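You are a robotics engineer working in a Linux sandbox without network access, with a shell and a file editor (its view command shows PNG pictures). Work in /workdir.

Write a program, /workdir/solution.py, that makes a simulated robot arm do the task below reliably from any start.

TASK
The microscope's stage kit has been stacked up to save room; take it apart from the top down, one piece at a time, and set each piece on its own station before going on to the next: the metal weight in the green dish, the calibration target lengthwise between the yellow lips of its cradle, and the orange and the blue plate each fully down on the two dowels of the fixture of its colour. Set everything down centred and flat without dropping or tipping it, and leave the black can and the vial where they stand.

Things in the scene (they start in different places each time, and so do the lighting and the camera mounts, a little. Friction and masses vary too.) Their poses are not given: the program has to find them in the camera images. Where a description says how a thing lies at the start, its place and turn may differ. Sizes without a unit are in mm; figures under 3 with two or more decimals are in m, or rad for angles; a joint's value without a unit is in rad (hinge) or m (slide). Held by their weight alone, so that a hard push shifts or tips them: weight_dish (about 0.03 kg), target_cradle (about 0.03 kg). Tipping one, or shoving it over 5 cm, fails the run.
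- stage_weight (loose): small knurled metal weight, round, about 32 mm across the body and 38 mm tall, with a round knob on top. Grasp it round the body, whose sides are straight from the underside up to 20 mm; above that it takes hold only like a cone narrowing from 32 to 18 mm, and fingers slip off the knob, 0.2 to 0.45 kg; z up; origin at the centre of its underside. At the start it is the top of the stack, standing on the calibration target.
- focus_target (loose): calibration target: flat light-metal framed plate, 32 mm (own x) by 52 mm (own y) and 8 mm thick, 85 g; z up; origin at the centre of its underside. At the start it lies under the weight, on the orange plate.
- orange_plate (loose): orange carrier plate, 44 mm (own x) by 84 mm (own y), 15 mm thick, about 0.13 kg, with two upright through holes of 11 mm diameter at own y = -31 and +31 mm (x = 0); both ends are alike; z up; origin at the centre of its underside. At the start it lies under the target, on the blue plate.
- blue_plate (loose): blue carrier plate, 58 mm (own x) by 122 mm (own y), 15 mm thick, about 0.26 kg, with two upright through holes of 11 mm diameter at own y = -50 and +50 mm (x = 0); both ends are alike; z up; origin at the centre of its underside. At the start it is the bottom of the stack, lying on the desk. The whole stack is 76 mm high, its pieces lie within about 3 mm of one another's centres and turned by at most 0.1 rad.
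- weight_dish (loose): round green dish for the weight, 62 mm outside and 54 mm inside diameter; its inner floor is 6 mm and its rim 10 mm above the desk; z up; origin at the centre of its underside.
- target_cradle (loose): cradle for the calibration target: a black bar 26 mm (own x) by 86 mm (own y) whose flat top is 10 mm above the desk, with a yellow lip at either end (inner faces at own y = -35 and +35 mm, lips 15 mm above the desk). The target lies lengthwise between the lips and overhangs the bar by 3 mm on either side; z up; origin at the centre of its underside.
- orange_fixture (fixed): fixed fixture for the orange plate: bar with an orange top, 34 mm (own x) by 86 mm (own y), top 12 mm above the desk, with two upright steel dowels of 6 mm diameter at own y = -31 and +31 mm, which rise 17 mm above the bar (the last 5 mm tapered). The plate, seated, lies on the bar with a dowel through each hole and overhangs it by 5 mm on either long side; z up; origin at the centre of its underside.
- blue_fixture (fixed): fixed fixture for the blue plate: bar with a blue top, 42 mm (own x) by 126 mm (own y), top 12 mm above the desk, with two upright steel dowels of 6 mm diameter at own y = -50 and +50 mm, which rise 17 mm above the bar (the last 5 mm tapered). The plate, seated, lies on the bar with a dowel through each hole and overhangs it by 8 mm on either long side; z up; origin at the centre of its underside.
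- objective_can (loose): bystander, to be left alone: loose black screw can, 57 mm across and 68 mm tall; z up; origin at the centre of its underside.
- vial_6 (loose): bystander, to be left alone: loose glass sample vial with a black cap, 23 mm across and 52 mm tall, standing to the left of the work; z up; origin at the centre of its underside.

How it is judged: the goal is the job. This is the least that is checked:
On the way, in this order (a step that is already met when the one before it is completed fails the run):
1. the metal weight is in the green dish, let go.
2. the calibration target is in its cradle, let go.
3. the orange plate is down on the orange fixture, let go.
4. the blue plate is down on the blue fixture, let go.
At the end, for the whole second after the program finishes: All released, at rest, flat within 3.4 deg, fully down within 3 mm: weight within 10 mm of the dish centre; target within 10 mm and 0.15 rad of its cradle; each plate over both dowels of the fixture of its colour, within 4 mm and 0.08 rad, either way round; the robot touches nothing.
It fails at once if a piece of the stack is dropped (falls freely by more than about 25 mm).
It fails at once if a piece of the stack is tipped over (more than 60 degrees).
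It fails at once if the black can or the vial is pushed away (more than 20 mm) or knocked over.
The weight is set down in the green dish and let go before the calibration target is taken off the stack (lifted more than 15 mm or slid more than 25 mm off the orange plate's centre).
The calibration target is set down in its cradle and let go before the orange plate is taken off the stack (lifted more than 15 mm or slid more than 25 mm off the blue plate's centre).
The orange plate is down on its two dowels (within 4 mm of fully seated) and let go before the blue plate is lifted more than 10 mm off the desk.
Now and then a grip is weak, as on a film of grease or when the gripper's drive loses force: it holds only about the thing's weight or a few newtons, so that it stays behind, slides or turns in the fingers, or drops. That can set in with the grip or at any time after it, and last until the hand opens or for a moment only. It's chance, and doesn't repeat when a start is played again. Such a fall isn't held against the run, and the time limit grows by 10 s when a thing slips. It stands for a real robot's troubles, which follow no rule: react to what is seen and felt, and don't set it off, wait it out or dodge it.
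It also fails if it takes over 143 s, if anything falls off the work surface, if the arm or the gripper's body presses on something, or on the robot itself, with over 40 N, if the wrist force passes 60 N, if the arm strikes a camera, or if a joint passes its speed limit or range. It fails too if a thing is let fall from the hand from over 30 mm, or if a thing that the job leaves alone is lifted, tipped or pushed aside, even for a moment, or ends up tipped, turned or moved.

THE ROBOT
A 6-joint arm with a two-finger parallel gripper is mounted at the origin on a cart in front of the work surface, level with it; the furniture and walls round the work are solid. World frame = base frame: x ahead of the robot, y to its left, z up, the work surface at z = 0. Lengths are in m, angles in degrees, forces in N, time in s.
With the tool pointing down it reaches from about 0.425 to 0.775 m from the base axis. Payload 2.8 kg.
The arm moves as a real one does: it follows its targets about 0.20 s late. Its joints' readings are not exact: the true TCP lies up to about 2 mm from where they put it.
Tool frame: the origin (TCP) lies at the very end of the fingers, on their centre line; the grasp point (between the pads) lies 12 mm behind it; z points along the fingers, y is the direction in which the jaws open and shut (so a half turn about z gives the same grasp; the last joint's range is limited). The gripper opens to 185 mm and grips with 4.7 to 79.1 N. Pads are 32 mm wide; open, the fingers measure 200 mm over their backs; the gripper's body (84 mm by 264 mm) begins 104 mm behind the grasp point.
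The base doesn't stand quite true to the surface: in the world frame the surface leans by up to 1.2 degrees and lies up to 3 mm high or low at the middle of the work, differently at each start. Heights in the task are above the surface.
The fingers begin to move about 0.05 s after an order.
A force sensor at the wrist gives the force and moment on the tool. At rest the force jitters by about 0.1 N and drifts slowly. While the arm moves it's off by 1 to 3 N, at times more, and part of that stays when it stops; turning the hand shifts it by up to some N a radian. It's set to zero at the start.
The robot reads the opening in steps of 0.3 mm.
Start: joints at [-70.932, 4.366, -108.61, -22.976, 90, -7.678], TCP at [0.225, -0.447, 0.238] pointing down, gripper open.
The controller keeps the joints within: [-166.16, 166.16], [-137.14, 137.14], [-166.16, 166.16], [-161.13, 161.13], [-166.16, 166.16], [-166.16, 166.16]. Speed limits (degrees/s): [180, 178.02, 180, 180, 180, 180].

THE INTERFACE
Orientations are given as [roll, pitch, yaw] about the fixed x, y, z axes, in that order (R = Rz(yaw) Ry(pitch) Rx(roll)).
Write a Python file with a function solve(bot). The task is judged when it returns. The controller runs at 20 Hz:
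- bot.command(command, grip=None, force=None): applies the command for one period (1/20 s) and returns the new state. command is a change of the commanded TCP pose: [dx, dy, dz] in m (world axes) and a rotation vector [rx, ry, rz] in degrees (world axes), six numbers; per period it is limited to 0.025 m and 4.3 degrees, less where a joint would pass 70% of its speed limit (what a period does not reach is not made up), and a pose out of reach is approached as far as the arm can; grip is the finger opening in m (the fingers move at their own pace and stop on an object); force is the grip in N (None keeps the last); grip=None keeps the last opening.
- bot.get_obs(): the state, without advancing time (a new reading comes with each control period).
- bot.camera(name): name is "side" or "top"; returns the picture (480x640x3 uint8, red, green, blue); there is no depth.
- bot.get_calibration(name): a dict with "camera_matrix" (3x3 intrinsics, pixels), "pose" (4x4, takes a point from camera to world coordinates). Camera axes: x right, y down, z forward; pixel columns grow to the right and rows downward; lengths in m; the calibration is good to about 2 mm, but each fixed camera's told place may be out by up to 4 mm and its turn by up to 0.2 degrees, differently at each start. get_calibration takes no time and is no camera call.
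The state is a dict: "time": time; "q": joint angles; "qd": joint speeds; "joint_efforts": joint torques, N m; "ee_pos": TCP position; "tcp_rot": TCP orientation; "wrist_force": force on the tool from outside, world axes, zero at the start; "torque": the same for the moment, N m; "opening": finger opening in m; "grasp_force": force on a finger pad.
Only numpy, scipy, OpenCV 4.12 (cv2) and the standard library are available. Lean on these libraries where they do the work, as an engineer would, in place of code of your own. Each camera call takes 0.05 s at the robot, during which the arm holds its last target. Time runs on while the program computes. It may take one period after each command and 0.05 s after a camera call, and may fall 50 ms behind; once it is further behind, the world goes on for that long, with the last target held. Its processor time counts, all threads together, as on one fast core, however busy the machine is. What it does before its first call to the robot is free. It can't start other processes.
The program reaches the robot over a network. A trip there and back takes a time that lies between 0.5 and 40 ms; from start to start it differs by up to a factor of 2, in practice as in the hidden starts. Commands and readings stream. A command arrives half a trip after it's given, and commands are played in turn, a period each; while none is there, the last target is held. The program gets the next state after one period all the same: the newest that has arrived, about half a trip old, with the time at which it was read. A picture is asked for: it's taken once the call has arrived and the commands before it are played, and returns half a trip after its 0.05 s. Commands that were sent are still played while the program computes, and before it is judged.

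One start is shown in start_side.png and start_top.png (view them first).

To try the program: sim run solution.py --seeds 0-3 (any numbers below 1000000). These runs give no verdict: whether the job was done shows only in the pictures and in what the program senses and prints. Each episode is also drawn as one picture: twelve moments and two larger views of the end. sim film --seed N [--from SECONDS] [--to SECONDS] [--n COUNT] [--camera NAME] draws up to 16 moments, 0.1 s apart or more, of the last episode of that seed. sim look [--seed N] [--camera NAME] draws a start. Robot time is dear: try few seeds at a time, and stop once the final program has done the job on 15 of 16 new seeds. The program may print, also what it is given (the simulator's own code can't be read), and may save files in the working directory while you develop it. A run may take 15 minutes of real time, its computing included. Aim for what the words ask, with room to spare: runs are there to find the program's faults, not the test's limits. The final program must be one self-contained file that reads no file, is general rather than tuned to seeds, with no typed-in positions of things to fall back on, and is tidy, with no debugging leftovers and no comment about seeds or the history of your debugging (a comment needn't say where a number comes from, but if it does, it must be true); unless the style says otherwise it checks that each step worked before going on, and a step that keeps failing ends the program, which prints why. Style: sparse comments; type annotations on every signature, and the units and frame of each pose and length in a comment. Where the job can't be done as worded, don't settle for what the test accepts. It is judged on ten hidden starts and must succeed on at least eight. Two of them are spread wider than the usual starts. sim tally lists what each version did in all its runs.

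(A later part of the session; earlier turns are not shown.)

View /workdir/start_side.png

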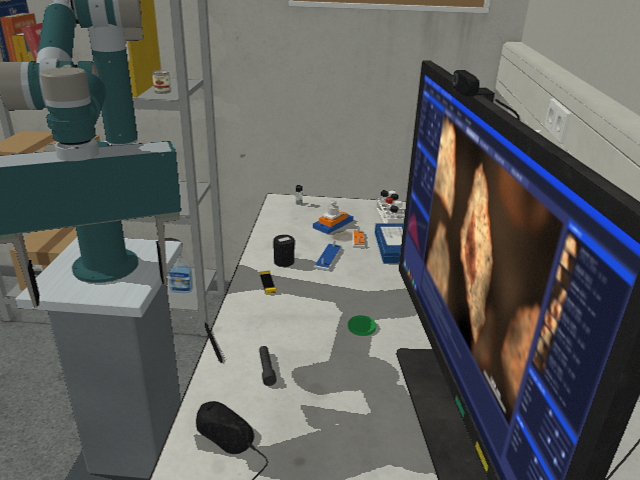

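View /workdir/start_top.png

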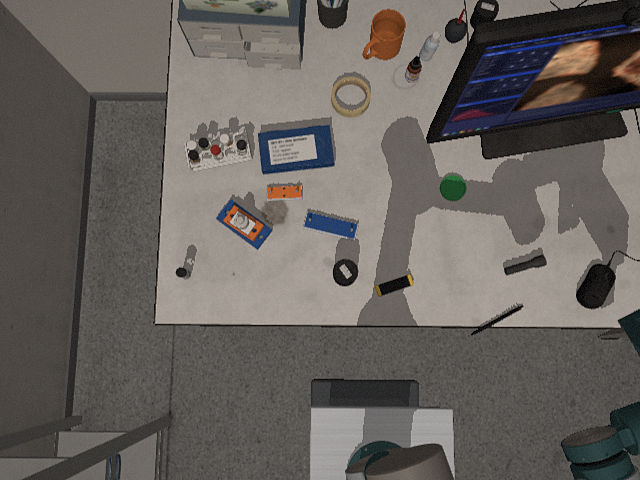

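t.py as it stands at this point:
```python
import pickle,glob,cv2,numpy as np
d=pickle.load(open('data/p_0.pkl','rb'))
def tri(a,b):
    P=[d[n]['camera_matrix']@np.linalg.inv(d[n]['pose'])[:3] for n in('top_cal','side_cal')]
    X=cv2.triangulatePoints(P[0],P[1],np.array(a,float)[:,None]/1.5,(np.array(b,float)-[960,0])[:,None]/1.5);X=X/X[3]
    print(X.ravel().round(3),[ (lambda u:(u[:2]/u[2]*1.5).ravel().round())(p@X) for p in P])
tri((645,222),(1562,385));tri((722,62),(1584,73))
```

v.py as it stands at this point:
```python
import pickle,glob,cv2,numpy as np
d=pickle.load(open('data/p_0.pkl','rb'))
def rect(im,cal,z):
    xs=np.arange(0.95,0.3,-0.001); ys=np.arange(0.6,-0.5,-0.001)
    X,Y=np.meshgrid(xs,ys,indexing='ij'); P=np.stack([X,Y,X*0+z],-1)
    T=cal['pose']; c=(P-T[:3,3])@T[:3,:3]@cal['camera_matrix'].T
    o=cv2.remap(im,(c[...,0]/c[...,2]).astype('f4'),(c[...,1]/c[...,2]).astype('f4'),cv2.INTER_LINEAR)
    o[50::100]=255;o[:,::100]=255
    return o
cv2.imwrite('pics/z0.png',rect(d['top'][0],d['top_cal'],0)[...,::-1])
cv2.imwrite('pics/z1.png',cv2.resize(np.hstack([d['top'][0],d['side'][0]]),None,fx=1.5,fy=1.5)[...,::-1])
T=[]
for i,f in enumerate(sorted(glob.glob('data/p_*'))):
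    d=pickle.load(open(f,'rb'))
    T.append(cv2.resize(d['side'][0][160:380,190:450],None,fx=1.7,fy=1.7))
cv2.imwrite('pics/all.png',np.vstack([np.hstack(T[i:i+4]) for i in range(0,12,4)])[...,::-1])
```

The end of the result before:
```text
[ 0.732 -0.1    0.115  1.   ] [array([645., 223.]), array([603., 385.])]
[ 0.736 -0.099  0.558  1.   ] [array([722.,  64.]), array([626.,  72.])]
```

```bash
cd /workdir; cat > t.py <<'E'
import pickle,glob,cv2,numpy as np
T=[]
for i,f in enumerate(sorted(glob.glob('data/p_*'))):
    d=pickle.load(open(f,'rb'));cal=d['top_cal']
    im=np.mean(d['top'],0).astype('f4')
    xs=np.arange(0.84,0.36,-0.002); ys=np.arange(0.55,-0.4,-0.002)
    X,Y=np.meshgrid(xs,ys,indexing='ij'); P=np.stack([X,Y,X*0+0.012],-1)
    Tm=cal['pose']; c=(P-Tm[:3,3])@Tm[:3,:3]@cal['camera_matrix'].T
    o=cv2.remap(im,(c[...,0]/c[...,2]).astype('f4'),(c[...,1]/c[...,2]).astype('f4'),cv2.INTER_LINEAR)
    med=np.median(o.reshape(-1,3),0);n=o/med
    r,g,b=n[...,0],n[...,1],n[...,2]
    out=[]
    for nm,ch in dict(blue=b-r,orange=r-b,green=g-np.maximum(r,b),yel=np.minimum(r,g)-b,dark=0.6-n.max(-1)).items():
        k,l,st,ce=cv2.connectedComponentsWithStats((ch>0.17).astype('u1'))
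        for j in range(1,k):
            x,y=0.84-ce[j][1]*.002,.55-ce[j][0]*.002
            if st[j,4]>20 and x<0.71:
                pts=np.argwhere(l==j).astype('f4');R=cv2.minAreaRect(pts)
                out.append(f"{nm} ({x:.3f},{y:.3f}) {min(R[1])*2:.0f}x{max(R[1])*2:.0f} {np.median(n[l==j],0).round(2)}")
    print(i,med); print('   '+'\n   '.join(out))
E
python3 t.py
```

```text
0 [162.03647 152.03386 141.46353]
   blue (0.612,0.190) 37x121 [0.24 0.44 0.78]
   blue (0.541,-0.156) 59x125 [0.24 0.43 0.75]
   orange (0.660,-0.050) 30x81 [1.22 0.65 0.34]
   orange (0.542,-0.167) 46x89 [1.07 0.59 0.33]
   orange (0.480,0.440) 9x26 [1.13 1.   0.44]
   orange (0.453,0.366) 11x27 [0.99 0.88 0.39]
   green (0.570,0.366) 60x60 [0.32 0.77 0.45]
   yel (0.660,-0.051) 27x79 [1.22 0.65 0.34]
   yel (0.542,-0.168) 44x86 [1.13 0.61 0.32]
   yel (0.480,0.440) 9x26 [1.13 1.02 0.44]
   yel (0.454,0.366) 10x26 [1.02 0.92 0.39]
   dark (0.592,0.521) 4x478 [0.29 0.27 0.26]
   dark (0.709,0.147) 10x94 [0.09 0.17 0.29]
   dark (0.699,0.243) 9x69 [0.08 0.16 0.28]
   dark (0.483,0.057) 58x63 [0.21 0.2  0.21]
   dark (0.473,-0.334) 24x99 [0.27 0.27 0.27]
   dark (0.467,0.404) 25x69 [0.19 0.19 0.2 ]
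   dark (0.436,0.487) 21x42 [0.22 0.21 0.22]
   dark (0.370,-0.302) 9x44 [0.09 0.1  0.1 ]
1 [160.50992 147.3763  130.96451]
   blue (0.641,0.045) 60x123 [0.24 0.44 0.77]
   blue (0.457,0.134) 37x121 [0.24 0.45 0.81]
   orange (0.649,0.048) 47x86 [1.01 0.59 0.33]
   orange (0.575,-0.116) 29x80 [1.16 0.66 0.35]
   orange (0.541,0.285) 6x26 [1.2  1.07 0.44]
   orange (0.543,0.208) 8x26 [1.08 0.97 0.46]
   green (0.514,0.350) 59x59 [0.29 0.76 0.43]
   yel (0.647,0.047) 44x85 [1.06 0.61 0.33]
   yel (0.575,-0.117) 27x78 [1.17 0.66 0.35]
   yel (0.542,0.285) 6x26 [1.2  1.08 0.44]
   yel (0.544,0.208) 8x26 [1.13 1.06 0.46]
   dark (0.572,0.518) 39x434 [0.26 0.24 0.24]
   dark (0.701,0.154) 10x91 [0.1  0.16 0.27]
   dark (0.690,0.247) 9x76 [0.08 0.16 0.27]
   dark (0.541,0.247) 27x74 [0.14 0.14 0.15]
   dark (0.468,-0.329) 23x99 [0.27 0.27 0.27]
   dark (0.437,-0.137) 55x69 [0.2 0.2 0.2]
   dark (0.379,0.524) 3x32 [0.17 0.13 0.12]
   dark (0.368,-0.301) 7x35 [0.1  0.09 0.1 ]
2 [170.03516 158.23114 145.56772]
   blue (0.584,0.323) 60x125 [0.19 0.35 0.61]
   blue (0.427,0.288) 37x121 [0.2  0.37 0.69]
   orange (0.590,0.321) 47x88 [0.94 0.57 0.31]
   orange (0.600,-0.034) 9x27 [0.99 0.91 0.37]
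   orange (0.581,-0.109) 10x27 [0.97 0.86 0.36]
   orange (0.436,0.091) 29x81 [1.09 0.62 0.31]
   green (0.425,-0.126) 58x60 [0.27 0.69 0.4 ]
   yel (0.588,0.322) 45x86 [1.   0.59 0.31]
   yel (0.600,-0.034) 9x27 [1.02 0.91 0.37]
   yel (0.581,-0.109) 9x27 [0.99 0.88 0.36]
   yel (0.436,0.091) 26x79 [1.1  0.62 0.31]
   dark (0.601,0.522) 4x478 [0.31 0.31 0.31]
   dark (0.704,0.193) 12x172 [0.09 0.14 0.23]
   dark (0.613,0.128) 58x68 [0.18 0.18 0.18]
   dark (0.589,-0.071) 26x70 [0.12 0.12 0.13]
   dark (0.594,0.313) 5x20 [0.35 0.35 0.35]
   dark (0.581,0.276) 11x45 [0.09 0.17 0.32]
   dark (0.582,0.257) 11x56 [0.33 0.3  0.31]
   dark (0.473,-0.333) 26x99 [0.26 0.25 0.26]
   dark (0.470,0.492) 22x25 [0.21 0.2  0.21]
   dark (0.465,0.471) 12x20 [0.28 0.28 0.29]
   dark (0.370,-0.299) 8x46 [0.08 0.08 0.08]
3 [161.65234 151.36475 143.71094]
   blue (0.507,0.020) 60x123 [0.26 0.47 0.84]
   blue (0.428,-0.085) 37x121 [0.25 0.47 0.85]
   orange (0.626,0.092) 30x81 [1.29 0.7  0.38]
   orange (0.505,0.019) 47x85 [1.15 0.66 0.39]
   orange (0.477,0.339) 6x26 [1.02 0.89 0.47]
   orange (0.477,0.261) 9x27 [0.97 0.81 0.38]
   green (0.600,-0.151) 60x60 [0.35 0.86 0.5 ]
   yel (0.626,0.092) 27x79 [1.29 0.7  0.38]
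   yel (0.503,0.019) 45x84 [1.25 0.68 0.38]
   yel (0.477,0.339) 6x26 [1.03 0.9  0.47]
   yel (0.477,0.261) 8x26 [0.99 0.82 0.4 ]
   dark (0.609,0.516) 5x478 [0.29 0.26 0.25]
   dark (0.700,0.190) 11x170 [0.08 0.16 0.27]
   dark (0.601,0.332) 57x71 [0.2 0.2 0.2]
   dark (0.471,-0.336) 25x98 [0.28 0.27 0.28]
   dark (0.476,0.302) 24x68 [0.3  0.3  0.32]
   dark (0.452,0.465) 21x38 [0.22 0.22 0.23]
   dark (0.369,-0.306) 8x38 [0.11 0.1  0.11]
4 [166.08855 167.00862 156.61198]
   blue (0.674,-0.056) 61x124 [0.26 0.45 0.75]
   blue (0.546,0.413) 37x120 [0.27 0.48 0.81]
   orange (0.686,-0.058) 47x87 [0.87 0.55 0.26]
   orange (0.478,-0.024) 29x81 [0.98 0.64 0.31]
   orange (0.384,0.292) 8x24 [0.98 0.87 0.37]
   orange (0.383,0.214) 8x26 [0.91 0.86 0.4 ]
   green (0.467,-0.181) 58x58 [0.33 0.78 0.45]
   yel (0.686,-0.059) 45x86 [0.92 0.56 0.26]
   yel (0.478,-0.023) 27x79 [0.98 0.64 0.31]
   yel (0.385,0.292) 8x24 [0.99 0.9  0.38]
   yel (0.384,0.214) 8x26 [0.94 0.88 0.4 ]
   dark (0.600,0.518) 5x478 [0.29 0.26 0.25]
   dark (0.665,-0.034) 3x115 [0.11 0.19 0.35]
   dark (0.695,0.195) 10x170 [0.07 0.12 0.21]
   dark (0.681,-0.054) 10x26 [0.35 0.32 0.31]
   dark (0.655,-0.053) 4x43 [0.34 0.23 0.23]
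   dark (0.615,0.145) 54x68 [0.21 0.19 0.19]
   dark (0.466,-0.334) 24x99 [0.28 0.26 0.26]
   dark (0.467,0.473) 22x39 [0.22 0.2  0.21]
   dark (0.383,0.254) 24x68 [0.2  0.18 0.2 ]
   dark (0.366,-0.308) 7x28 [0.07 0.07 0.07]
5 [164.0625  164.15071 148.49545]
   blue (0.519,-0.134) 60x123 [0.26 0.45 0.82]
   blue (0.521,0.192) 38x121 [0.27 0.47 0.87]
   blue (0.534,-0.126) 13x30 [1.02 1.04 1.24]
   blue (0.518,-0.144) 7x21 [1.04 1.05 1.23]
   blue (0.508,-0.158) 19x30 [1.01 1.03 1.22]
   orange (0.618,-0.152) 29x80 [0.98 0.61 0.31]
   orange (0.516,-0.136) 47x85 [0.87 0.58 0.31]
   orange (0.400,0.445) 9x25 [0.98 0.95 0.42]
   orange (0.385,0.369) 9x26 [0.88 0.86 0.39]
   green (0.616,0.090) 60x60 [0.38 0.85 0.51]
   yel (0.618,-0.152) 26x78 [0.98 0.61 0.3 ]
   yel (0.515,-0.137) 44x84 [0.91 0.59 0.31]
   yel (0.400,0.445) 9x25 [0.98 0.95 0.42]
   yel (0.385,0.369) 9x26 [0.88 0.86 0.39]
   dark (0.615,0.519) 4x442 [0.31 0.27 0.26]
   dark (0.698,0.194) 10x171 [0.08 0.12 0.21]
   dark (0.624,0.304) 57x72 [0.21 0.19 0.19]
   dark (0.509,-0.101) 2x73 [0.16 0.21 0.36]
   dark (0.518,-0.135) 7x23 [0.36 0.32 0.33]
   dark (0.501,-0.125) 3x82 [0.3  0.2  0.19]
   dark (0.505,0.427) 21x34 [0.23 0.2  0.21]
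   dark (0.469,-0.330) 25x98 [0.29 0.26 0.26]
   dark (0.473,-0.149) 2x37 [0.16 0.19 0.34]
   dark (0.392,0.407) 25x69 [0.22 0.19 0.22]
   dark (0.379,0.520) 4x32 [0.26 0.21 0.2 ]
   dark (0.368,-0.302) 9x37 [0.11 0.1  0.1 ]
6 [149.44402 145.91684 140.25797]
   blue (0.548,0.177) 59x123 [0.35 0.46 0.71]
   blue (0.408,-0.123) 36x121 [0.34 0.46 0.71]
   orange (0.660,0.008) 29x80 [0.99 0.73 0.44]
   orange (0.553,0.180) 46x87 [0.92 0.69 0.43]
   orange (0.575,-0.118) 8x27 [0.98 0.96 0.49]
   orange (0.556,-0.043) 9x26 [1.   0.96 0.47]
   green (0.468,0.015) 58x60 [0.47 0.89 0.58]
   yel (0.660,0.008) 27x79 [0.99 0.73 0.43]
   yel (0.553,0.181) 44x85 [0.95 0.71 0.42]
   yel (0.576,-0.119) 8x25 [0.99 0.96 0.49]
   yel (0.556,-0.043) 9x25 [1.01 0.97 0.48]
   dark (0.592,0.519) 4x478 [0.32 0.29 0.28]
   dark (0.708,0.144) 9x70 [0.27 0.29 0.34]
   dark (0.695,0.243) 8x69 [0.26 0.28 0.33]
   dark (0.606,0.290) 55x72 [0.33 0.32 0.32]
   dark (0.565,-0.081) 24x69 [0.36 0.36 0.37]
   dark (0.515,0.488) 22x24 [0.27 0.26 0.26]
   dark (0.508,0.467) 12x19 [0.35 0.33 0.34]
   dark (0.473,-0.336) 24x98 [0.38 0.37 0.37]
   dark (0.370,-0.305) 9x43 [0.24 0.24 0.24]
7 [147.60808 138.58333 129.80142]
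   blue (0.625,0.030) 61x124 [0.23 0.43 0.78]
   blue (0.645,0.042) 15x32 [1.06 1.13 1.24]
   blue (0.621,0.007) 19x29 [1.06 1.14 1.26]
   blue (0.555,0.422) 38x122 [0.23 0.44 0.8 ]
   blue (0.415,0.204) 10x18 [0.39 0.93 0.57]
   blue (0.401,0.200) 21x43 [0.39 0.92 0.56]
   orange (0.634,0.028) 47x86 [0.9  0.61 0.3 ]
   orange (0.521,0.175) 9x27 [1.01 0.98 0.43]
   orange (0.510,0.097) 9x25 [0.96 0.93 0.43]
   orange (0.460,-0.069) 29x80 [1.03 0.7  0.34]
   green (0.398,0.195) 58x60 [0.39 0.91 0.55]
   yel (0.634,0.028) 46x85 [0.95 0.63 0.3 ]
   yel (0.522,0.174) 8x25 [1.04 0.99 0.43]
   yel (0.510,0.097) 8x25 [0.96 0.95 0.43]
   yel (0.461,-0.068) 27x79 [1.03 0.7  0.34]
   dark (0.603,0.522) 5x478 [0.29 0.27 0.26]
   dark (0.703,0.196) 12x172 [0.06 0.11 0.21]
   dark (0.594,-0.114) 55x74 [0.18 0.18 0.18]
   dark (0.602,0.038) 3x54 [0.15 0.2  0.35]
   dark (0.514,0.136) 25x71 [0.22 0.22 0.24]
   dark (0.492,0.489) 21x40 [0.2 0.2 0.2]
   dark (0.473,-0.332) 25x99 [0.25 0.25 0.25]
   dark (0.370,-0.299) 9x44 [0.07 0.07 0.07]
8 [167.36719 168.7604  148.81754]
   blue (0.407,0.276) 60x123 [0.24 0.41 0.73]
   blue (0.417,0.263) 21x30 [1.01 1.03 1.27]
   blue (0.392,-0.179) 39x123 [0.22 0.39 0.7 ]
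   blue (0.397,0.295) 28x39 [1.01 1.02 1.25]
   blue (0.411,0.286) 8x10 [1.02 1.03 1.23]
   orange (0.637,0.100) 10x27 [0.97 0.88 0.42]
   orange (0.623,0.023) 9x27 [0.98 0.95 0.42]
   orange (0.478,0.082) 29x80 [0.98 0.69 0.34]
   orange (0.406,0.283) 47x86 [0.9  0.65 0.35]
   green (0.495,-0.169) 58x60 [0.36 0.83 0.49]
   yel (0.637,0.099) 9x27 [0.98 0.94 0.42]
   yel (0.623,0.023) 9x27 [0.99 0.96 0.42]
   yel (0.478,0.082) 26x78 [0.99 0.69 0.34]
   yel (0.406,0.283) 45x85 [0.93 0.66 0.35]
   dark (0.699,0.193) 11x172 [0.07 0.12 0.21]
   dark (0.621,0.324) 58x72 [0.22 0.18 0.19]
   dark (0.629,0.061) 26x71 [0.19 0.17 0.19]
   dark (0.466,0.519) 4x216 [0.28 0.23 0.22]
   dark (0.470,-0.336) 25x99 [0.29 0.25 0.26]
   dark (0.408,0.479) 20x38 [0.23 0.2  0.21]
   dark (0.368,-0.306) 7x35 [0.08 0.07 0.07]
9 [170.28384 159.16977 147.65591]
   blue (0.591,0.346) 38x121 [0.23 0.45 0.8 ]
   blue (0.511,0.193) 60x123 [0.24 0.44 0.79]
   blue (0.535,0.185) 10x23 [0.97 1.05 1.16]
   blue (0.522,0.198) 8x10 [1.06 1.12 1.25]
   blue (0.494,0.204) 18x31 [1.06 1.13 1.26]
   orange (0.663,-0.094) 9x28 [0.95 0.89 0.37]
   orange (0.640,-0.169) 9x28 [0.96 0.89 0.4 ]
   orange (0.509,0.194) 46x86 [0.93 0.71 0.4 ]
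   orange (0.514,-0.119) 29x80 [1.01 0.74 0.39]
   green (0.494,-0.016) 60x60 [0.4  0.91 0.55]
   yel (0.664,-0.094) 8x26 [0.98 0.91 0.38]
   yel (0.641,-0.169) 8x27 [0.96 0.9  0.4 ]
   yel (0.509,0.194) 45x85 [0.96 0.73 0.4 ]
   yel (0.514,-0.118) 27x79 [1.01 0.74 0.39]
   dark (0.642,0.518) 5x394 [0.29 0.28 0.27]
   dark (0.704,0.196) 11x170 [0.07 0.13 0.23]
   dark (0.649,-0.130) 27x81 [0.2  0.2  0.22]
   dark (0.476,-0.333) 25x99 [0.27 0.27 0.27]
   dark (0.471,0.456) 21x39 [0.22 0.21 0.21]
   dark (0.467,0.200) 5x36 [0.2  0.2  0.28]
   dark (0.404,0.520) 4x80 [0.32 0.33 0.32]
   dark (0.411,0.295) 57x65 [0.21 0.21 0.21]
   dark (0.371,-0.299) 8x48 [0.08 0.08 0.08]
10 [170.68945 156.83365 144.32942]
   blue (0.580,-0.122) 37x121 [0.28 0.48 0.82]
   blue (0.514,0.195) 61x124 [0.37 0.52 0.84]
   orange (0.573,0.395) 29x82 [1.16 0.65 0.42]
   orange (0.515,0.198) 47x85 [1.06 0.64 0.43]
   orange (0.438,0.353) 9x27 [1.14 1.09 0.55]
   orange (0.429,0.276) 9x27 [1.15 1.1  0.54]
   green (0.425,-0.051) 58x58 [0.42 0.81 0.54]
   yel (0.573,0.395) 26x78 [1.17 0.65 0.41]
   yel (0.513,0.199) 44x83 [1.15 0.66 0.42]
   yel (0.438,0.354) 9x25 [1.17 1.12 0.55]
   yel (0.429,0.276) 8x27 [1.17 1.13 0.54]
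   dark (0.702,0.521) 2x270 [0.33 0.31 0.3 ]
   dark (0.706,0.145) 7x69 [0.21 0.26 0.36]
   dark (0.694,0.245) 6x70 [0.25 0.29 0.38]
   dark (0.517,0.522) 4x78 [0.3  0.28 0.27]
   dark (0.471,-0.331) 24x97 [0.29 0.29 0.29]
   dark (0.469,0.463) 22x22 [0.32 0.31 0.31]
   dark (0.448,0.080) 58x58 [0.34 0.34 0.34]
   dark (0.415,0.523) 2x106 [0.31 0.29 0.28]
   dark (0.433,0.315) 24x69 [0.31 0.31 0.32]
   dark (0.369,-0.302) 9x43 [0.15 0.15 0.14]
11 [154.48111 144.15105 135.09375]
   blue (0.576,0.167) 61x123 [0.22 0.41 0.74]
   blue (0.508,-0.015) 37x121 [0.23 0.43 0.78]
   orange (0.579,0.161) 47x86 [0.94 0.52 0.27]
   orange (0.548,0.321) 10x28 [1.03 0.99 0.42]
   orange (0.547,0.399) 8x26 [1.1  1.05 0.43]
   orange (0.390,-0.181) 29x81 [1.09 0.57 0.28]
   green (0.383,0.397) 46x58 [0.3  0.78 0.45]
   yel (0.597,0.134) 26x45 [1.08 0.56 0.28]
   yel (0.565,0.188) 45x61 [1.03 0.54 0.26]
   yel (0.549,0.321) 8x26 [1.07 1.02 0.43]
   yel (0.548,0.399) 6x24 [1.12 1.06 0.43]
   yel (0.390,-0.181) 26x79 [1.09 0.56 0.28]
   dark (0.686,0.516) 4x312 [0.27 0.25 0.24]
   dark (0.693,0.194) 10x170 [0.08 0.16 0.27]
   dark (0.613,-0.090) 56x74 [0.18 0.17 0.18]
   dark (0.558,0.148) 10x97 [0.2  0.24 0.38]
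   dark (0.546,0.360) 24x72 [0.13 0.12 0.14]
   dark (0.495,0.515) 4x54 [0.35 0.35 0.34]
   dark (0.465,-0.335) 25x99 [0.26 0.26 0.27]
   dark (0.466,0.457) 21x38 [0.19 0.19 0.2 ]
   dark (0.453,0.515) 4x24 [0.36 0.34 0.33]
   dark (0.423,0.515) 2x22 [0.34 0.33 0.31]
   dark (0.395,0.515) 4x24 [0.35 0.34 0.33]
   dark (0.366,-0.311) 8x28 [0.14 0.13 0.14]
```

```bash
cd /workdir; cat > part1.py <<'E'
"""Unstack the microscope stage kit and set each piece on its station.

The top camera finds everything; its errors and the lean of the desk are calibrated away by
feeling a dowel of each fixture. Every set-down is force-guarded and checked afterwards.

Unless noted otherwise lengths are in m, angles in rad, forces in N and times in s.
A "spot" is (x, y, yaw) in the world frame; a "height" is measured up from the desk.
"""
from __future__ import annotations

from dataclasses import dataclass
from typing import Any, Callable, Iterable

import cv2
import numpy as np
from scipy import ndimage
from scipy.optimize import least_squares
from scipy.spatial.transform import Rotation

Array = np.ndarray


@dataclass(frozen=True)
class Shape:
    """Upright prism in its own frame; sizes and heights in m."""

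    name: str
    width: float  # along own x
    length: float  # along own y
    tall: float
    round: bool = False
    gap: float = 0.0  # stretch left out of the middle, along own y

    def distance(self, spot: Array, xy: Array) -> Array:
        """Signed distance (m) of world points xy from the outline placed at spot."""
        own = np.abs((xy - spot[:2]) @ turn(spot[2]))
        if self.round:
            return np.hypot(own[..., 0], own[..., 1]) - self.width / 2
        box = np.maximum(own[..., 0] - self.width / 2, own[..., 1] - self.length / 2)
        return np.maximum(box, self.gap / 2 - own[..., 1]) if self.gap else box


WEIGHT = Shape("weight", 0.032, 0.032, 0.038, round=True)
TARGET = Shape("target", 0.032, 0.052, 0.008)
ORANGE = Shape("orange plate", 0.044, 0.084, 0.015)
BLUE = Shape("blue plate", 0.058, 0.122, 0.015)
DISH = Shape("dish", 0.062, 0.062, 0.010, round=True)
CRADLE = Shape("cradle", 0.026, 0.086, 0.015)
LIPS = Shape("cradle lips", 0.026, 0.086, 0.015, gap=0.070)
ORANGE_FIXTURE = Shape("orange fixture", 0.034, 0.086, 0.029)
BLUE_FIXTURE = Shape("blue fixture", 0.042, 0.126, 0.029)

# Heights and sizes, m.
BAR_TOP = 0.012
DOWEL_DIAMETER = 0.006
DOWEL_Y = {ORANGE_FIXTURE: 0.031, BLUE_FIXTURE: 0.050}  # in the fixture's own frame

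# Plan-view grid over the arm's reach and its surroundings, world frame, m.
CELL = 0.002
GRID_ORIGIN = np.array([0.20, -0.60])
GRID = GRID_ORIGIN + CELL * np.stack(np.mgrid[:370, :620], axis=-1)
WORK_CENTRE = np.array([0.55, 0.10])
REACH = (0.425, 0.775)


class Failure(Exception):
    """The job cannot go on; the message says why."""


def turn(yaw: float) -> Array:
    return np.array([[np.cos(yaw), -np.sin(yaw)], [np.sin(yaw), np.cos(yaw)]])


def wrap(angle: float, period: float = np.pi) -> float:
    return (angle + period / 2) % period - period / 2


def ramp(value: Array, low: float, high: float) -> Array:
    return np.clip((value - low) / (high - low), 0, 1).astype(np.float32)


def sample(layer: Array, xy: Array) -> Array:
    """Values of a grid layer at world points xy (m)."""
    cell = np.rint((xy - GRID_ORIGIN) / CELL).astype(int)
    return layer[cell[..., 0].clip(0, layer.shape[0] - 1), cell[..., 1].clip(0, layer.shape[1] - 1)]


class Geometry:
    """Top camera and desk plane in the world frame, corrected by what the fingers have felt."""

    # Prior spread of: camera place (m), camera turn (rad), desk level (m), desk slope.
    PRIOR = np.array([0.003] * 3 + [0.002] * 3 + [0.002, 0.012, 0.012])

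    def __init__(self, calibration: dict[str, Any]) -> None:
        self.matrix = np.asarray(calibration["camera_matrix"], float)
        self.told_pose = np.asarray(calibration["pose"], float)
        self.levels: list[tuple[Array, float]] = []  # world xy, world z of the desk there
        self.marks: list[tuple[Array, float, Array]] = []  # pixel, height, felt world xy
        self._apply(np.zeros(9))

    def _apply(self, error: Array) -> None:
        self.eye = self.told_pose[:3, 3] + error[:3]
        self.axes = Rotation.from_rotvec(error[3:6]).as_matrix() @ self.told_pose[:3, :3]
        self.level, self.slope = error[6], error[7:]

    def refit(self) -> None:
        def misfit(scaled: Array) -> Array:
            self._apply(scaled * self.PRIOR)
            levels = [(self.desk(xy) - z) / 0.0004 for xy, z in self.levels]
            marks = [(self.locate(pixel, height) - xy) / 0.0007 for pixel, height, xy in self.marks]
            return np.concatenate([scaled, levels, *marks])

        self._apply(least_squares(misfit, np.zeros(9)).x * self.PRIOR)

    def desk(self, xy: Array) -> Array:
        """World z (m) of the desk under world points xy."""
        return self.level + (xy - WORK_CENTRE) @ self.slope

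    def pixel(self, xy: Array, height: float) -> Array:
        points = np.concatenate([xy, (self.desk(xy) + height)[..., None]], axis=-1)
        image = (points - self.eye) @ (self.axes @ self.matrix.T)
        return image[..., :2] / image[..., 2:]

    def locate(self, pixel: Array, height: float) -> Array:
        """World xy (m) at which the pixels' rays are at the given height."""
        unit = np.ones_like(pixel[..., :1])
        ray = np.concatenate([pixel, unit], axis=-1) @ (self.axes @ np.linalg.inv(self.matrix)).T
        reach = (self.desk(self.eye[:2]) + height - self.eye[2]) / (ray[..., 2] - ray[..., :2] @ self.slope)
        return self.eye[:2] + reach[..., None] * ray[..., :2]

    def plan_view(self, image: Array, height: float, xy: Array = GRID) -> Array:
        pixel = self.pixel(xy, height).astype(np.float32)
        return cv2.remap(image.astype(np.float32), pixel, None, cv2.INTER_LINEAR)


class Picture:
    """A top view, split into the colours of the kit (each 0 on the bare desk, about 1 when full)."""

    def __init__(self, frames: list[Array], geometry: Geometry) -> None:
        self.geometry = geometry
        image = np.mean(frames, axis=0, dtype=np.float32)
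        desk = geometry.plan_view(image, 0.0, GRID[90:240:4, 200:520:4]).reshape(-1, 3)
        lit = desk[desk.sum(axis=1) >= np.median(desk.sum(axis=1))]
        self.rgb = image / np.median(lit, axis=0)
        r, g, b = cv2.split(self.rgb)
        self.blue = (b - r) / 0.4 * ramp(r, 0.95, 0.8) * ramp(g - b, 0.1, 0.0)
        self.orange = (r - b) / 0.55 * ramp(r - g - 0.3 * (r - b), -0.06, 0.0)
        self.yellow = (g - b) / 0.45 * ramp(r - g - 0.3 * (r - b), 0.06, 0.0) * ramp(g - r, 0.2, 0.1)
        self.green = (g - np.maximum(r, b)) / 0.28
        self.dark = ramp(np.maximum(np.maximum(r, g), b), 0.5, 0.4)

    def search(self, colour: Array, shape: Shape, height: float, near: Array | None = None,
               radius: float = 0.0) -> tuple[Array, float]:
        """Spot at which the outline best matches a patch of colour, and the match (0 to 1)."""
        if near is None:
            area = GRID[50:290, 130:590]
            distance = np.linalg.norm(area, axis=-1)
            allowed = (distance > REACH[0] - 0.06) & (distance < REACH[1] + 0.03)
        else:
            count = int((radius + shape.length / 2 + 0.02) / CELL)
            area = near[:2] + CELL * np.stack(np.mgrid[-count:count + 1, -count:count + 1], axis=-1)
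            allowed = np.linalg.norm(area - near[:2], axis=-1) <= radius
        view = self.geometry.plan_view(np.clip(colour, 0, 1), height, area)
        half = int((np.hypot(shape.width, shape.length) / 2 + 0.01) / CELL)
        window = CELL * np.stack(np.mgrid[-half:half + 1, -half:half + 1], axis=-1)
        best, best_score = np.zeros(3), -np.inf
        for yaw in [0.0] if shape.round else np.linspace(-np.pi / 2, np.pi / 2, 24, endpoint=False):
            distance = shape.distance(np.array([0, 0, yaw]), window)
            inside, ring = distance <= 0, (distance > 0.002) & (distance < 0.008)
            score = cv2.filter2D(view, -1, inside / inside.sum() - ring / ring.sum())
            cell = np.unravel_index(np.argmax(np.where(allowed, score, -np.inf)), score.shape)
            if score[cell] > best_score:
                best, best_score = np.array([*area[cell], yaw]), float(score[cell])
        return best, best_score

    def refine(self, colour: Array, shape: Shape, spot: Array, bottom: float, top: float) -> Array:
        """Sub-pixel spot: fits a rendering of the prism's top and sides between two heights."""
        centre = np.rint(self.geometry.pixel(spot[:2], top))
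        pixels = centre + np.mgrid[-40:41, -40:41].reshape(2, -1).T
        pixels = pixels[((pixels >= 0) & (pixels < colour.shape[::-1])).all(axis=1)]
        grow = 0.0
        for band, blur in ((0.008, 0.0012), (0.005, 0.0006)):
            middle = self.geometry.locate(pixels, (bottom + top) / 2)
            edge = pixels[np.abs(shape.distance(spot, middle) - grow) < band]
            seen = colour[edge[:, 1].astype(int), edge[:, 0].astype(int)]
            slices = np.stack([self.geometry.locate(edge, h) for h in np.linspace(top, bottom, 3)])

            def misfit(guess: Array) -> Array:
                cover = 0.5 - 0.5 * np.tanh((shape.distance(guess, slices) - guess[3]) / (2 * blur))
                faces = np.stack([cover[0], cover.max(axis=0) - cover[0], np.ones(len(edge))], axis=1)
                return faces @ np.linalg.lstsq(faces, seen, rcond=1e-4)[0] - seen

            fit = least_squares(misfit, [*spot, grow], x_scale=[0.001, 0.001, 0.03, 0.001],
                                loss="soft_l1", f_scale=0.15, max_nfev=15, ftol=1e-4).x
            spot, grow = fit[:3], fit[3]
        return spot

    def monitor(self) -> Array:
        """Pixel mask of the monitor: its screen and bezel, without its low foot."""
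        coloured = np.ptp(self.rgb, axis=-1) > 0.2
        rows, columns = np.indices(coloured.shape)
        ahead = self.geometry.locate(np.dstack([columns, rows]).astype(float), 0.0)[..., 0] > WORK_CENTRE[0]
        solid = ndimage.binary_opening(((self.dark > 0.5) | coloured) & ahead, iterations=2)
        labels, count = ndimage.label(solid)
        if not count:
            return solid
        blob = ndimage.binary_fill_holes(labels == 1 + np.argmax(np.bincount(labels.ravel())[1:]))
        screen = ndimage.binary_opening(blob & (self.blue > 0.3))
        hull = np.zeros(blob.shape, np.uint8)
        if screen.any():
            cv2.fillConvexPoly(hull, cv2.convexHull(cv2.findNonZero(screen.astype(np.uint8))), 1)
        return blob & (cv2.dilate(hull, np.ones((11, 25), np.uint8)) > 0)
E
cat > t.py <<'E'
from part1 import *
import pickle,glob,time
np.set_printoptions(precision=4,suppress=True)
T=[]
for i,f in enumerate(sorted(glob.glob('data/p_*'))):
    d=pickle.load(open(f,'rb'));t0=time.process_time()
    G=Geometry(d['top_cal']);P=Picture(d['top'],G)
    o=[]
    OT=Shape('o',.030,.082,0);BT=Shape('b',.038,.122,0)
    st=ndimage.binary_fill_holes(ndimage.binary_closing(np.maximum(P.blue,P.orange)>.4)).astype('f4')
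    for c,s,lo,hi in((P.orange,OT,.012,.012),(P.blue,BT,.012,.012),(P.green,DISH,0,.01),(P.yellow,LIPS,.01,.015),(st,BLUE,0,.015)):
        a,sc=P.search(c,s,(lo+hi)/2);b=P.refine(c,s,a,lo,hi);o.append((s,b,hi))
        print(i,s.name,b,round(sc,2),(b-a))
    m=P.monitor()
    print(time.process_time()-t0)
    im=(P.rgb*160).clip(0,255).astype('u1');im[m]=im[m]//2+np.array([120,0,0],'u1')
    im=cv2.resize(im,None,fx=2,fy=2)
    for s,b,h in o:
        c=np.array([[1,1],[1,-1],[-1,-1],[-1,1]])*[s.width/2,s.length/2]@turn(b[2]).T+b[:2]
        cv2.polylines(im,[np.rint((G.pixel(c,h)*2+.5)*16).astype('i4')],True,(255,0,255),1,cv2.LINE_AA,4)
    T.append(cv2.resize(im[140:680,300:1160],None,fx=.7,fy=.7,interpolation=cv2.INTER_AREA))
cv2.imwrite('pics/all.png',np.vstack([np.hstack(T[i:i+3]) for i in range(0,12,3)])[...,::-1])
E
OMP_NUM_THREADS=1 python3 t.py
```

View /workdir/pics/all.png

```text
0 o [ 0.6595 -0.0505  0.1561] 0.86 [-0.0005 -0.0005  0.0252]
0 b [ 0.6117  0.1903 -0.3442] 0.87 [-0.0003  0.0003  0.0485]
0 dish [   0.5715    0.3667 -651.6411] 0.95 [  -0.0005    0.0007 -651.6411]
0 cradle lips [ 0.4664  0.4031 -0.3523] 0.83 [ 0.0004 -0.0009  0.0404]
0 blue plate [ 0.5424 -0.1631  0.6071] 0.93 [ 0.0004  0.0009 -0.0474]
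0.73080138
1 o [ 0.575  -0.1162 -0.0635] 0.81 [-0.001  -0.0002 -0.0635]
1 b [0.4569 0.134  0.3135] 0.86 [0.0009 0.     0.0517]
1 dish [ 0.5139  0.35   55.9664] 0.95 [-0.0001 -0.     55.9664]
1 cradle lips [0.5427 0.2466 0.0213] 0.84 [0.0007 0.0006 0.0213]
1 blue plate [0.6491 0.0463 0.2095] 0.67 [-0.0009  0.0003 -0.0523]
0.7090751599999998
2 o [ 0.4362  0.091  -0.3135] 0.83 [ 0.0002  0.001  -0.0517]
2 b [ 0.427   0.2884 -0.2875] 0.87 [ 0.001   0.0004 -0.0257]
2 dish [   0.426    -0.1279 -312.775 ] 0.94 [  -0.        0.0001 -312.775 ]
2 cradle lips [ 0.5907 -0.0714 -0.2496] 0.84 [0.0007 0.0006 0.0122]
2 blue plate [ 0.5909  0.3227 -0.2199] 0.94 [-0.0011 -0.0013  0.0419]
0.6341927489999999
3 o [ 0.6263  0.0916 -0.237 ] 0.86 [ 0.0003 -0.0004  0.0248]
3 b [ 0.4279 -0.085   0.0577] 0.86 [-0.0001 -0.001   0.0577]
3 dish [  0.6015  -0.1521 462.4612] 0.97 [ -0.0005  -0.0001 462.4612]
3 cradle lips [0.4763 0.2994 0.0133] 0.88 [ 0.0003 -0.0006  0.0133]
3 blue plate [0.5071 0.0198 0.108 ] 0.96 [-0.0009 -0.0002 -0.0229]
0.6793206500000002
4 o [ 0.4777 -0.0234 -0.2312] 0.83 [-0.0003  0.0006  0.0306]
4 b [ 0.5464  0.4131 -0.2969] 0.87 [ 0.0004  0.0011 -0.0351]
4 dish [  0.4672  -0.1814 -90.147 ] 0.96 [ -0.0008   0.0006 -90.147 ]
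4 cradle lips [ 0.3836  0.2531 -0.0241] 0.87 [-0.0004 -0.0009 -0.0241]
4 blue plate [ 0.6833 -0.0588 -1.0248] 0.97 [-0.0007 -0.0008  0.0224]
0.6470201000000002
5 o [ 0.6181 -0.152  -0.3251] 0.78 [0.0001 0.     0.0676]
5 b [ 0.5212  0.1924 -0.1555] 0.88 [ 0.0012  0.0004 -0.0246]
5 dish [ 0.6167  0.0897 56.0764] 0.96 [-0.0013 -0.0003 56.0764]
5 cradle lips [ 0.3922  0.4064 -0.1892] 0.75 [ 0.0002 -0.0016 -0.0583]
5 blue plate [ 0.5202 -0.1375 -0.6417] 0.72 [0.0002 0.0005 0.0128]
0.6699458799999998
6 o [ 0.66    0.0079 -0.118 ] 0.8 [ 0.     -0.0001  0.0129]
6 b [ 0.4085 -0.123  -0.086 ] 0.78 [0.0005 0.001  0.0449]
6 dish [      0.4689       0.0145 -146643.6952] 0.94 [     -0.0011       0.0005 -146643.6952]
6 cradle lips [ 0.5656 -0.0802  0.2473] 0.8 [-0.0004 -0.0002 -0.0145]
6 blue plate [0.5515 0.179  1.3095] 0.97 [-0.0005  0.001   0.0005]
0.6676080500000001
7 o [ 0.4605 -0.0687  0.2258] 0.82 [ 0.0005 -0.0007 -0.036 ]
7 b [ 0.5548  0.422  -0.193 ] 0.85 [ 0.0008  0.     -0.0621]
7 dish [   0.3983    0.1952 2973.2885] 0.96 [   0.0003   -0.0008 2973.2885]
7 cradle lips [ 0.5154  0.1359 -0.1559] 0.83 [-0.0006 -0.0001 -0.025 ]
7 blue plate [ 0.6315  0.0272 -0.5404] 0.97 [-0.0005 -0.0008 -0.0168]
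0.668155649
8 o [ 0.4782  0.0821 -0.0824] 0.78 [0.0002 0.0001 0.0485]
8 b [ 0.3923 -0.1797  0.2008] 0.85 [ 0.0003  0.0003 -0.061 ]
8 dish [  0.4961  -0.1711 204.7466] 0.96 [  0.0001   0.0009 204.7466]
8 cradle lips [ 0.6304  0.0611 -0.1778] 0.76 [ 0.0004 -0.0009 -0.0469]
8 blue plate [0.4061 0.2811 0.5283] 0.98 [ 0.0001 -0.0009  0.0047]
0.6869578399999998
9 o [ 0.5138 -0.1184  0.2886] 0.8 [-0.0002 -0.0004  0.0268]
9 b [0.5908 0.3465 0.1937] 0.85 [0.0008 0.0005 0.0628]
9 dish [   0.4951   -0.0172 2054.1059] 0.95 [  -0.0009    0.0008 2054.1059]
9 cradle lips [ 0.6518 -0.1313 -0.3049] 0.81 [-0.0002  0.0007 -0.0431]
9 blue plate [0.5112 0.1946 1.4002] 0.96 [-0.0008  0.0006 -0.0397]
0.6921033100000002
10 o [0.5728 0.3947 0.2342] 0.83 [-0.0012  0.0007 -0.0276]
10 b [ 0.58   -0.1217 -0.2476] 0.88 [0.     0.0003 0.0142]
10 dish [    0.4255    -0.0509 13880.826 ] 0.89 [   -0.0005     0.0011 13880.826 ]
10 cradle lips [ 0.4334  0.3136 -0.1171] 0.85 [-0.0006 -0.0004  0.0138]
10 blue plate [0.5155 0.1962 0.3382] 0.92 [-0.0005  0.0002 -0.0545]
0.6749003800000004
11 o [ 0.3899 -0.1812 -0.2583] 0.84 [-0.0001  0.0008  0.0035]
11 b [ 0.508  -0.0151 -0.3293] 0.85 [0.     0.0009 0.0634]
11 dish [  0.3791   0.3974 -36.3405] 0.93 [ -0.0009  -0.0006 -36.3405]
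11 cradle lips [0.5479 0.3598 0.0044] 0.86 [-0.0001 -0.0002  0.0044]
11 blue plate [0.5797 0.1652 0.4575] 0.91 [-0.0003  0.0012  0.0648]
0.6313590600000012
```

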